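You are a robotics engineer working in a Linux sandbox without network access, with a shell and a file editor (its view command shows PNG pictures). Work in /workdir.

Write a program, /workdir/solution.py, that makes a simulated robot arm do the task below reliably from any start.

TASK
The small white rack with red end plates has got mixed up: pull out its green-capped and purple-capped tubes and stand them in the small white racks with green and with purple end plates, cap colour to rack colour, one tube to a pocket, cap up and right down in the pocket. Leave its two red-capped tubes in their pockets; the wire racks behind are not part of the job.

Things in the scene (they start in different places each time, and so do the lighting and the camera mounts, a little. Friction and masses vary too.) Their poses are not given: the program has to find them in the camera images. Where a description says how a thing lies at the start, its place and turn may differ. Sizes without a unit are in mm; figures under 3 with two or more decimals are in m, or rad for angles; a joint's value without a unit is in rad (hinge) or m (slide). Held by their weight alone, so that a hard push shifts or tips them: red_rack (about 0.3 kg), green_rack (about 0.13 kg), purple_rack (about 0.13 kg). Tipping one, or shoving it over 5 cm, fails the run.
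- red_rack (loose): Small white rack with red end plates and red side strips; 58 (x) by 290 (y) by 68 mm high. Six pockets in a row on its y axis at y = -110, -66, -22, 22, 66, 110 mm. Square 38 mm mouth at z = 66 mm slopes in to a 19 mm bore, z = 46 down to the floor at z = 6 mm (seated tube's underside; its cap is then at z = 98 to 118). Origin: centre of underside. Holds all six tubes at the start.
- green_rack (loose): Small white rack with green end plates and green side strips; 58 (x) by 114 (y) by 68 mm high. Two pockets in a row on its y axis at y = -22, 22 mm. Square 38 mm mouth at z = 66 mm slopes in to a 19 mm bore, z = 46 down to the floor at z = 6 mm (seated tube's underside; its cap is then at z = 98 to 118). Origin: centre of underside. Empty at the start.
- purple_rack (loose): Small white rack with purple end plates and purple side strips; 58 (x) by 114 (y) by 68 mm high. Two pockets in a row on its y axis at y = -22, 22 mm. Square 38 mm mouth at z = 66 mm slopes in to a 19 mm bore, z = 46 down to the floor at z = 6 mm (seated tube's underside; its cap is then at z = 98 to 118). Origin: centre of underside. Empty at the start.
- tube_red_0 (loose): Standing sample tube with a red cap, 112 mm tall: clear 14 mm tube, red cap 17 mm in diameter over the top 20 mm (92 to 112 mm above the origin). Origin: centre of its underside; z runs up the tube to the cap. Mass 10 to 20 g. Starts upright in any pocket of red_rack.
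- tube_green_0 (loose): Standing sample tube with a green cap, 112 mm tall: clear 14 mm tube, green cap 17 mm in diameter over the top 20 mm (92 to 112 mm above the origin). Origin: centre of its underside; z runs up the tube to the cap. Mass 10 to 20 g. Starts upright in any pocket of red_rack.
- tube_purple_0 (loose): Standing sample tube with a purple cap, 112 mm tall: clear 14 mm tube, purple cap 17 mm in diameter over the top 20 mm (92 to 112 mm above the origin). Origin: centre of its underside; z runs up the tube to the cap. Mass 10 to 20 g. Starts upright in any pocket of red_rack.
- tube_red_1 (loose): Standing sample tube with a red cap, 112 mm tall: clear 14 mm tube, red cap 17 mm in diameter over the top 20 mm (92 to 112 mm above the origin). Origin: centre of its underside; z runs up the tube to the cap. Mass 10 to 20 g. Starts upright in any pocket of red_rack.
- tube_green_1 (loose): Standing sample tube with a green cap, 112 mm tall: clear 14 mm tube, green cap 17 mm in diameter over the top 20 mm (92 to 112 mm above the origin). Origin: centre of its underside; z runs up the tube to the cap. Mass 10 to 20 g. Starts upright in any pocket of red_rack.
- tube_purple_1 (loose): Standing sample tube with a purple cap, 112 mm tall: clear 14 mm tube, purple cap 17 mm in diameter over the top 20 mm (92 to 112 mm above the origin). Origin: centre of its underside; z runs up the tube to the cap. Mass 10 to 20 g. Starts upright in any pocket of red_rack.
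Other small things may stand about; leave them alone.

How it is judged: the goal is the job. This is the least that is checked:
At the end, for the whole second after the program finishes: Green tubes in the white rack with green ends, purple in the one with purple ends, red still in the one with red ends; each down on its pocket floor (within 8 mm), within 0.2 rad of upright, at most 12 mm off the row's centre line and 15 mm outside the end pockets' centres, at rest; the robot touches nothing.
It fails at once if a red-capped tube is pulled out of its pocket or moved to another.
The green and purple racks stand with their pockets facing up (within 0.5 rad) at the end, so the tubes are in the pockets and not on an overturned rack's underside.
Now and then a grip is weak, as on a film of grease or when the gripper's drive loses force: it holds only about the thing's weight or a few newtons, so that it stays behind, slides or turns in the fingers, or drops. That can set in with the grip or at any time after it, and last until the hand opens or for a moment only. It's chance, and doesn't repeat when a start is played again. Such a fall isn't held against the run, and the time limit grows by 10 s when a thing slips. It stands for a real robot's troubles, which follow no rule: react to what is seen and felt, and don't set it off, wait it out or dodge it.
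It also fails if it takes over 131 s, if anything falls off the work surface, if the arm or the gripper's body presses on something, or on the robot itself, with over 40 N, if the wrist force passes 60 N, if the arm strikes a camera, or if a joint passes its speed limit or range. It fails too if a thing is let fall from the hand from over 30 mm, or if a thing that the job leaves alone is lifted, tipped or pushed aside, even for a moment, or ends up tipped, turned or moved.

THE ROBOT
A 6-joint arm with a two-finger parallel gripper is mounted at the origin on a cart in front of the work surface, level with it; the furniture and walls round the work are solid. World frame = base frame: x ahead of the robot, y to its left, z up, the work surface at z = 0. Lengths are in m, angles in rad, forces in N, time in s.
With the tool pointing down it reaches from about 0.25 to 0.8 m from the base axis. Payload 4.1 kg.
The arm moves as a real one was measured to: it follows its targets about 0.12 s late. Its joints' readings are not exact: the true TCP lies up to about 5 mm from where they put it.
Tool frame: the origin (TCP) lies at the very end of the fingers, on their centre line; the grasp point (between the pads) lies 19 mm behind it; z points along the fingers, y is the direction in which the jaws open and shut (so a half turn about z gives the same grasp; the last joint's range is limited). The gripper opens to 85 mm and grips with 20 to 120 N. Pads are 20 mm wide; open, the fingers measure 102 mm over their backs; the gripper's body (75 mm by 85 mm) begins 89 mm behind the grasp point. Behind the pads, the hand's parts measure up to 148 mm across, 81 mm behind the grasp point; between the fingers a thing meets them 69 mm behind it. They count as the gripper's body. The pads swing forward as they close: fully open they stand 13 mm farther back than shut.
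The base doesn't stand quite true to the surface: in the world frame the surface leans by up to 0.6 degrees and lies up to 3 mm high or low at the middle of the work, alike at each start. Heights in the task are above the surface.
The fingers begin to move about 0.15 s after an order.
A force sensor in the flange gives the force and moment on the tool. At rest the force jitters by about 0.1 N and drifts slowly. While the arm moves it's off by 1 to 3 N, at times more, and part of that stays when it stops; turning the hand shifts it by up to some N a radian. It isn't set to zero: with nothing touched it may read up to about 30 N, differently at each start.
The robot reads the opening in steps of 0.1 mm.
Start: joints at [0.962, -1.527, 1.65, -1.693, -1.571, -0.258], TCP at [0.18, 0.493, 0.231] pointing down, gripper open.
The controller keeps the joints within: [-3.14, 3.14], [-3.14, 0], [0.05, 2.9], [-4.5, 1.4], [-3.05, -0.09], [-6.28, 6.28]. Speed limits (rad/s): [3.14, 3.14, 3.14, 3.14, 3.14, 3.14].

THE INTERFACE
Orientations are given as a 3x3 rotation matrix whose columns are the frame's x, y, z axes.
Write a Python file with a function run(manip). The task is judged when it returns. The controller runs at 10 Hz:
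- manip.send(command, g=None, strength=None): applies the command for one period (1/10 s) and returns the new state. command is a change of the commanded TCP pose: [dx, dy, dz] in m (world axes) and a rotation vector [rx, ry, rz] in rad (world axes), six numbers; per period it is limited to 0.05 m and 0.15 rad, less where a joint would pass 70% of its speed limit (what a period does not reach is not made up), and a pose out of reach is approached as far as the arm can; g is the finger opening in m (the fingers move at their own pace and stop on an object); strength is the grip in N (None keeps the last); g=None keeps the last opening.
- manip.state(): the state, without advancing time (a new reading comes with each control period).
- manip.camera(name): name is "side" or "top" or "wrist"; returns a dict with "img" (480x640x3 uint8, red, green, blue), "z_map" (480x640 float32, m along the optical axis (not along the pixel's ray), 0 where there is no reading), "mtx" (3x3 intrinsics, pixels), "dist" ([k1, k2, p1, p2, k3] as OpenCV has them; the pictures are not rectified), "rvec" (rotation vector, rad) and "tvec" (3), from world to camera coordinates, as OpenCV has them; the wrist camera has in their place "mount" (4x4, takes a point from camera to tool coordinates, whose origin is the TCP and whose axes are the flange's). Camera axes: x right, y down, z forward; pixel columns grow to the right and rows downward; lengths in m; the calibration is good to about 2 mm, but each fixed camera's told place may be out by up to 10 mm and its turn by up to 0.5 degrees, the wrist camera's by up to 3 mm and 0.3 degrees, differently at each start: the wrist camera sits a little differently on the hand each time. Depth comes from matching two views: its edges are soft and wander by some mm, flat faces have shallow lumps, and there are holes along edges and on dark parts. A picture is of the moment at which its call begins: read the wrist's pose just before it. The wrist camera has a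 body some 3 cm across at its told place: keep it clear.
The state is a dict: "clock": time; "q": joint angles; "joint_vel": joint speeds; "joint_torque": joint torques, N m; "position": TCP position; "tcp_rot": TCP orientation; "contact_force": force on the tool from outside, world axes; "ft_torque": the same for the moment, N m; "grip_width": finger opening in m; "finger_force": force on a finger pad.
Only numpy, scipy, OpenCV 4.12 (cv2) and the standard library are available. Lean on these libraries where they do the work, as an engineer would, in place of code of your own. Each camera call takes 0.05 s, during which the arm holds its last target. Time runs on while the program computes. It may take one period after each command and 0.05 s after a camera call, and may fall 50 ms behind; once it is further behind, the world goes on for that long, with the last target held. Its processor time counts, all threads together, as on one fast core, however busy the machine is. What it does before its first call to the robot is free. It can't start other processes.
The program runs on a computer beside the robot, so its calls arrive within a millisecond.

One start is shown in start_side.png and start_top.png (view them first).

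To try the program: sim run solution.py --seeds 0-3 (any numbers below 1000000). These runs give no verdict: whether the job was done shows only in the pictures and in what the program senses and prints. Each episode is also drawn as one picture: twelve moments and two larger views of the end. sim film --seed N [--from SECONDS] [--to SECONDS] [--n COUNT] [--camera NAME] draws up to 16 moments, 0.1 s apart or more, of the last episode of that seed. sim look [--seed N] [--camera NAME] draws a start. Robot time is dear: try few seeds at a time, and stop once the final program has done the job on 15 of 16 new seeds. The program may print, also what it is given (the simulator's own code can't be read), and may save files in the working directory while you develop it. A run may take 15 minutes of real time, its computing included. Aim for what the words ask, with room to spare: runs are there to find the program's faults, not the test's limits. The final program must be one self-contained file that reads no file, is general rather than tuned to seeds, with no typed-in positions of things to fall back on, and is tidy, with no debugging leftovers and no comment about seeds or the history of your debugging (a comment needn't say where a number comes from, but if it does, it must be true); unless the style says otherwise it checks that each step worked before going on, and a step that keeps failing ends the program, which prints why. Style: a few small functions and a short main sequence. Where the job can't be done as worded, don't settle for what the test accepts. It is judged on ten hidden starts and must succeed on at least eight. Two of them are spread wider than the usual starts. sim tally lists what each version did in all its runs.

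View /workdir/start_side.png

View /workdir/start_top.png

```bash
cd /workdir; ls -la; sim --help; sim run --help; sim look --help; sim film --help; nproc; python3 -c "import cv2,scipy,numpy;print(cv2.__version__)"
```

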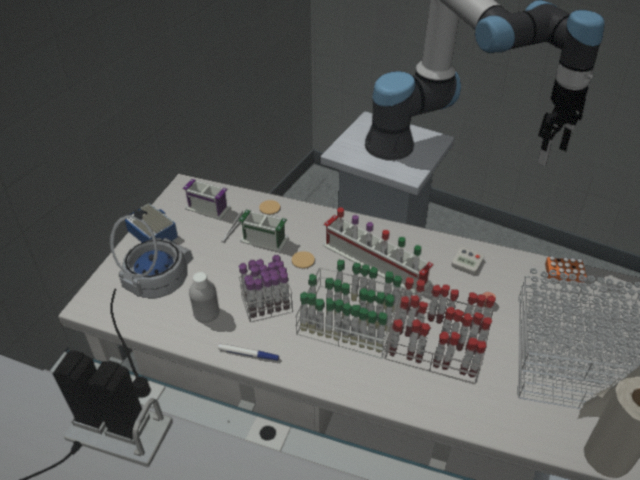

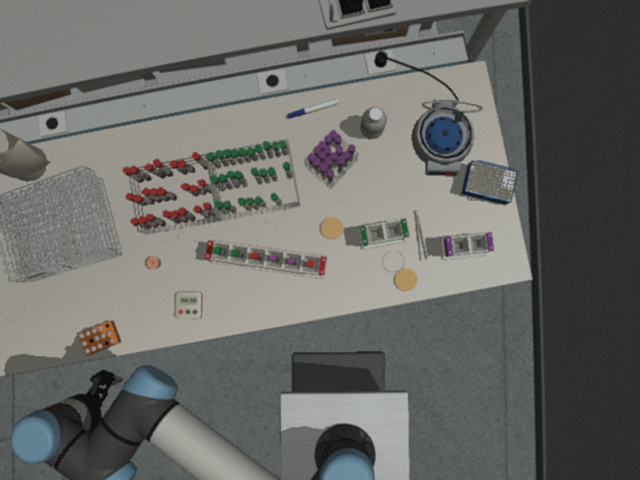

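```text
total 940
drwxr-xr-x  3 agent agent   4096 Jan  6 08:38 .
drwxr-xr-x 23 root  root    4096 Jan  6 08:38 ..
drwxr-xr-x  2 agent agent   4096 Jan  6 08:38 pics
-rw-r--r--  1 agent agent 458828 Jan  1  1970 start_side.png
-rw-r--r--  1 agent agent 485273 Jan  1  1970 start_top.png
usage: sim [-h] {run,look,film,tally} ...

positional arguments:
  {run,look,film,tally}

options:
  -h, --help            show this help message and exit
usage: sim run [-h] [--seeds SEEDS] [--film] program

positional arguments:
  program

options:
  -h, --help     show this help message and exit
  --seeds SEEDS
  --film
usage: sim look [-h] [--seed SEED] [--camera CAMERA]

options:
  -h, --help       show this help message and exit
  --seed SEED
  --camera CAMERA
usage: sim film [-h] [--seed SEED] [--from START] [--to STOP] [--n N]
                [--camera CAMERA]

options:
  -h, --help       show this help message and exit
  --seed SEED
  --from START
  --to STOP
  --n N
  --camera CAMERA
4
4.12.0
```

```bash
cd /workdir; for s in 1 2 3 4 5 6; do sim look --seed $s --camera top; done; sim look --seed 1 --camera wrist; ls pics
cat > cap.py <<'E'
import numpy as np, pickle,time
def run(m):
    s=m.state(); print(s)
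    d={n:m.camera(n) for n in ['top','side','wrist']}
    for n in d: print(n,{k:v for k,v in d[n].items() if k not in('img','z_map')})
    pickle.dump((s,d),open('cap_%d.pkl'%(time.time()*1000%1e8),'wb'))
E
sim run cap.py --seeds 0; ls
```

```text
picture: /workdir/pics/look_1.png
picture: /workdir/pics/look_2.png
picture: /workdir/pics/look_3.png
picture: /workdir/pics/look_4.png
picture: /workdir/pics/look_5.png
picture: /workdir/pics/look_6.png
picture: /workdir/pics/look_7.png
look_1.png
look_2.png
look_3.png
look_4.png
look_5.png
look_6.png
look_7.png
seed 0: ran (1.45 s)
  peaks (forces smoothed over 0.04 s; joint_speed as a share of its limit): {'wrist_N': 0.05, 'joint_speed': 0.0}
  printed:
    {'clock': 0.0, 'q': array([ 0.961896, -1.527096,  1.649604, -1.6932  , -1.5708  , -0.258108]), 'joint_vel': array([ 0.00052966, -0.00025433, -0.00131227,  0.00011032, -0.00151762,
            0.00042109]), 'joint_torque': array([ 2.34204269e-02, -2.46614090e+01, -2.30110779e+01, -2.54688457e+00,
            1.24657458e-02,  2.78695431e-03]), 'position': array([0.18041163, 0.49301284, 0.23115472]), 'tcp_rot': array([[ 3.43641987e-01,  9.39100730e-01, -5.66583079e-05],
           [ 9.39100726e-01, -3.43641991e-01, -8.76778688e-05],
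           [-1.01808524e-04, -2.30780611e-05, -9.99999995e-01]]), 'contact_force': array([  8.25682326,  15.70540841, -26.29608339]), 'ft_torque': array([ 0.37747377, -0.48580849, -0.17065234]), 'finger_force': 0.0, 'grip_width': 0.085359}
    top {'mtx': array([[587.60225617,   0.        , 322.98208297],
           [  0.        , 587.60225617, 248.9395409 ],
           [  0.        ,   0.        ,   1.        ]]), 'dist': array([-0.08017417,  0.        ,  0.        ,  0.        ,  0.        ]), 'rvec': array([ 2.19037163, -2.19008685,  0.08509577]), 'tvec': array([0.05496841, 0.52080692, 1.43158696])}
    side {'mtx': array([[639.61782376,   0.        , 317.4617032 ],
           [  0.        , 639.61782376, 237.11730018],
           [  0.        ,   0.        ,   1.        ]]), 'dist': array([-0.12294281,  0.        ,  0.        ,  0.        ,  0.        ]), 'rvec': array([ 1.27021615,  2.20393819, -1.01224658]), 'tvec': array([ 0.22920545, -0.25608803,  1.92775355])}
    wrist {'mtx': array([[383.7724537 ,   0.        , 318.50613947],
           [  0.        , 383.7724537 , 244.062957  ],
           [  0.        ,   0.        ,   1.        ]]), 'dist': array([-0.06629911,  0.        ,  0.        ,  0.        ,  0.        ]), 'mount': array([[ 3.07057935e-04, -9.67417902e-01, -2.53184732e-01,
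             7.61164513e-02],
           [ 9.99999829e-01,  4.22827388e-04, -4.02839864e-04,
             2.14890564e-02],
           [ 4.96767935e-04, -2.53184565e-01,  9.67417867e-01,
            -1.89154577e-01],
           [ 0.00000000e+00,  0.00000000e+00,  0.00000000e+00,
             1.00000000e+00]])}
1 run
cap.py
cap_24848713.pkl
pics
start_side.png
start_top.png
```

```bash
cd /workdir; python3 -c "
import cv2,numpy as np
I=[cv2.imread(f'pics/look_{i}.png') for i in range(1,8)]
print([i.shape for i in I])
cv2.imwrite('m.png',np.vstack([np.hstack(I[:3]),np.hstack(I[3:6])]))"
```

View /workdir/m.png

View /workdir/pics/look_7.png

```text
[(480, 640, 3), (480, 640, 3), (480, 640, 3), (480, 640, 3), (480, 640, 3), (480, 640, 3), (480, 640, 3)]
```

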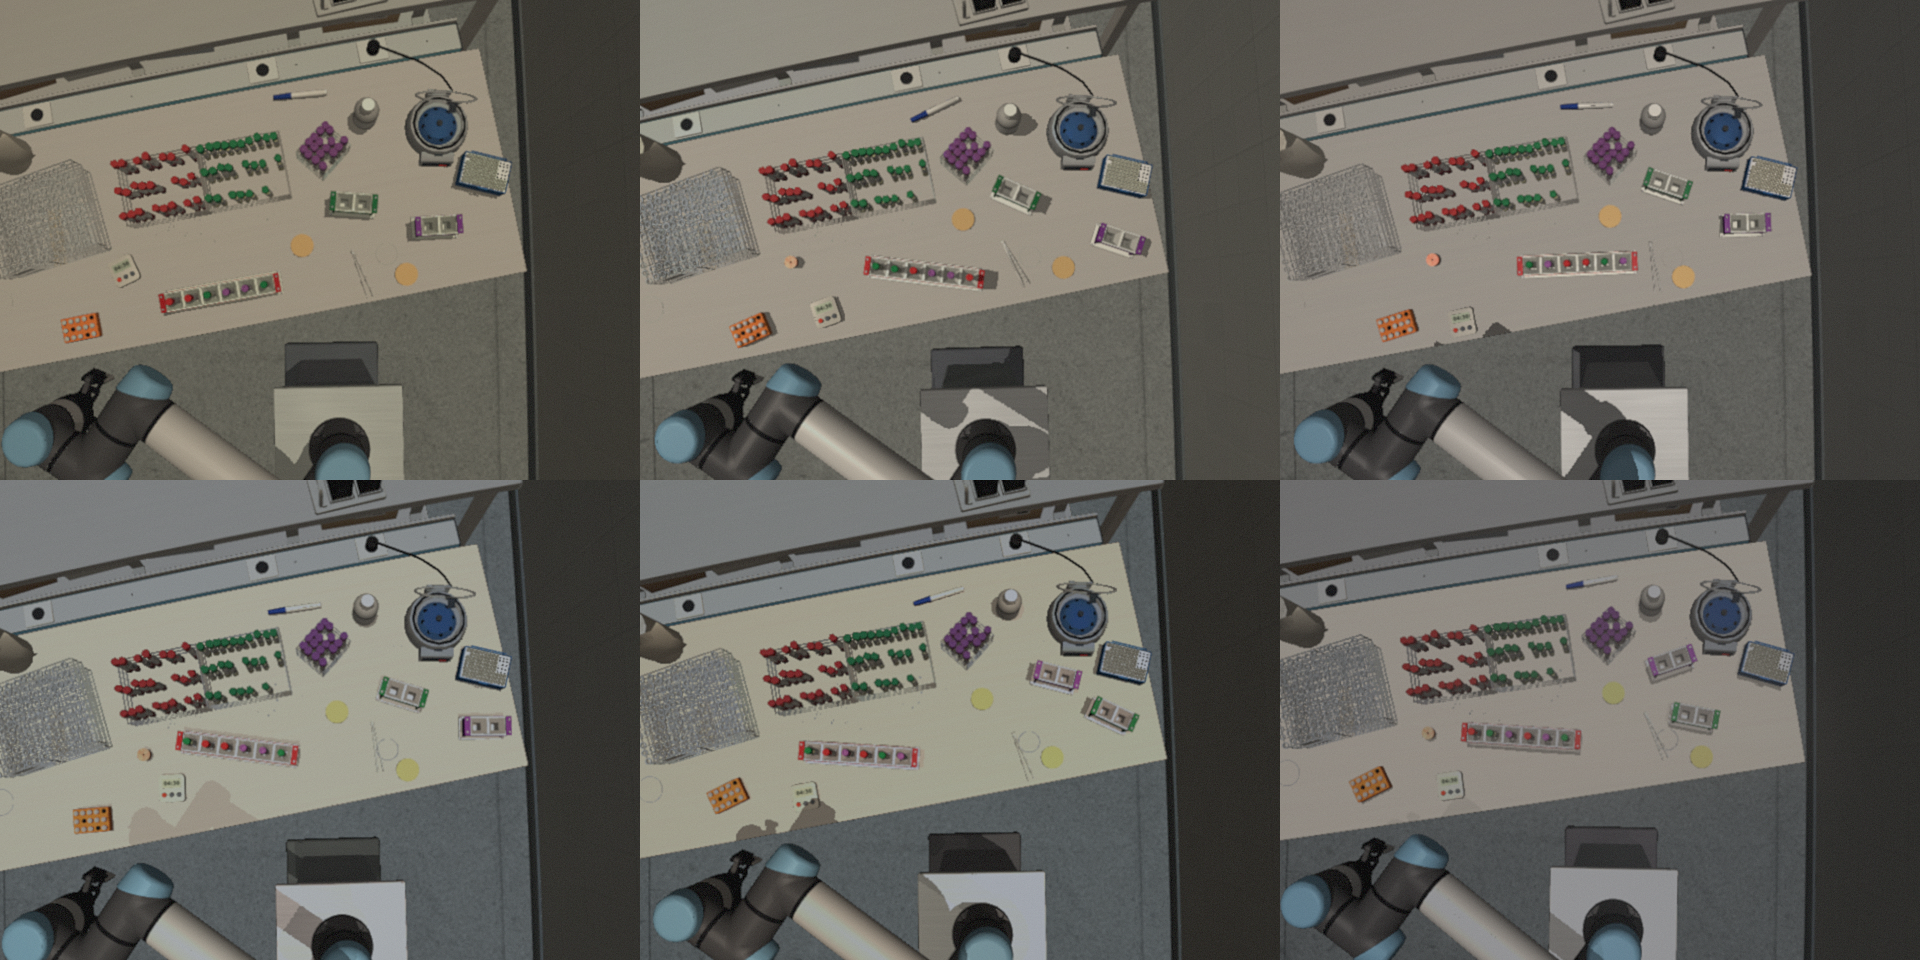

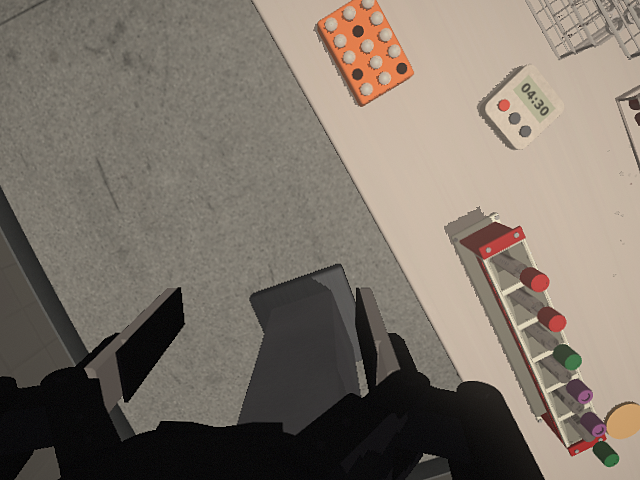

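```bash
cd /workdir; cat > v.py <<'E'
import pickle,glob,cv2,numpy as np
def cloud(c,s=None):
    u,v=np.meshgrid(np.arange(640.),np.arange(480.))
    n=cv2.undistortPoints(np.dstack([u,v]).reshape(-1,1,2),c['mtx'],c['dist']).reshape(480,640,2)
    P=np.dstack([n,np.ones((480,640))])*c['z_map'][...,None]
    if 'mount' in c:
        P=P@c['mount'][:3,:3].T+c['mount'][:3,3]; P=P@s['tcp_rot'].T+s['position']
    else:
        R=cv2.Rodrigues(c['rvec'])[0]; P=(P-c['tvec'])@R
    P[c['z_map']==0]=np.nan
    return P
def hm(P,lo=-.01,hi=.13):
    z=P[...,2]; o=cv2.applyColorMap(np.nan_to_num(np.clip((z-lo)/(hi-lo),0,1)*255).astype('u1'),cv2.COLORMAP_TURBO); o[np.isnan(z)]=0; return o
if __name__=='__main__':
    s,d=pickle.load(open(glob.glob('cap_*.pkl')[0],'rb'))
    rows=[]
    for n in d:
        P=cloud(d[n],s); rows.append(np.vstack([d[n]['img'][...,::-1],hm(P)]))
    cv2.imwrite('m.png',np.hstack(rows))
    P=cloud(d['top'])
    for u,v in [(208,251),(322,266),(363,236),(405,229),(448,246),(490,241),(255,256)]: print(P[v,u],d['top']['img'][v,u])
    cv2.imwrite('m2.png',cv2.resize(np.vstack([d['top']['img'][130:300,180:520,::-1],hm(P)[130:300,180:520]]),None,fx=4,fy=4,interpolation=0))
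E
python3 v.py
```

View /workdir/m.png

View /workdir/m2.png

```text
[0.51664844 0.34205963 0.00153066] [149 141 132]
[0.47691488 0.05776139 0.06214976] [145 139 126]
[ 0.55349064 -0.04441312  0.01152262] [148 142 129]
[ 0.57192975 -0.15047841  0.0034756 ] [151 145 131]
[ 0.5292388  -0.25813338  0.00441365] [147 141 129]
[ 0.53692171 -0.34725325  0.06447046] [139 134 123]
[0.50401739 0.22398548 0.00499033] [146 141 128]
```

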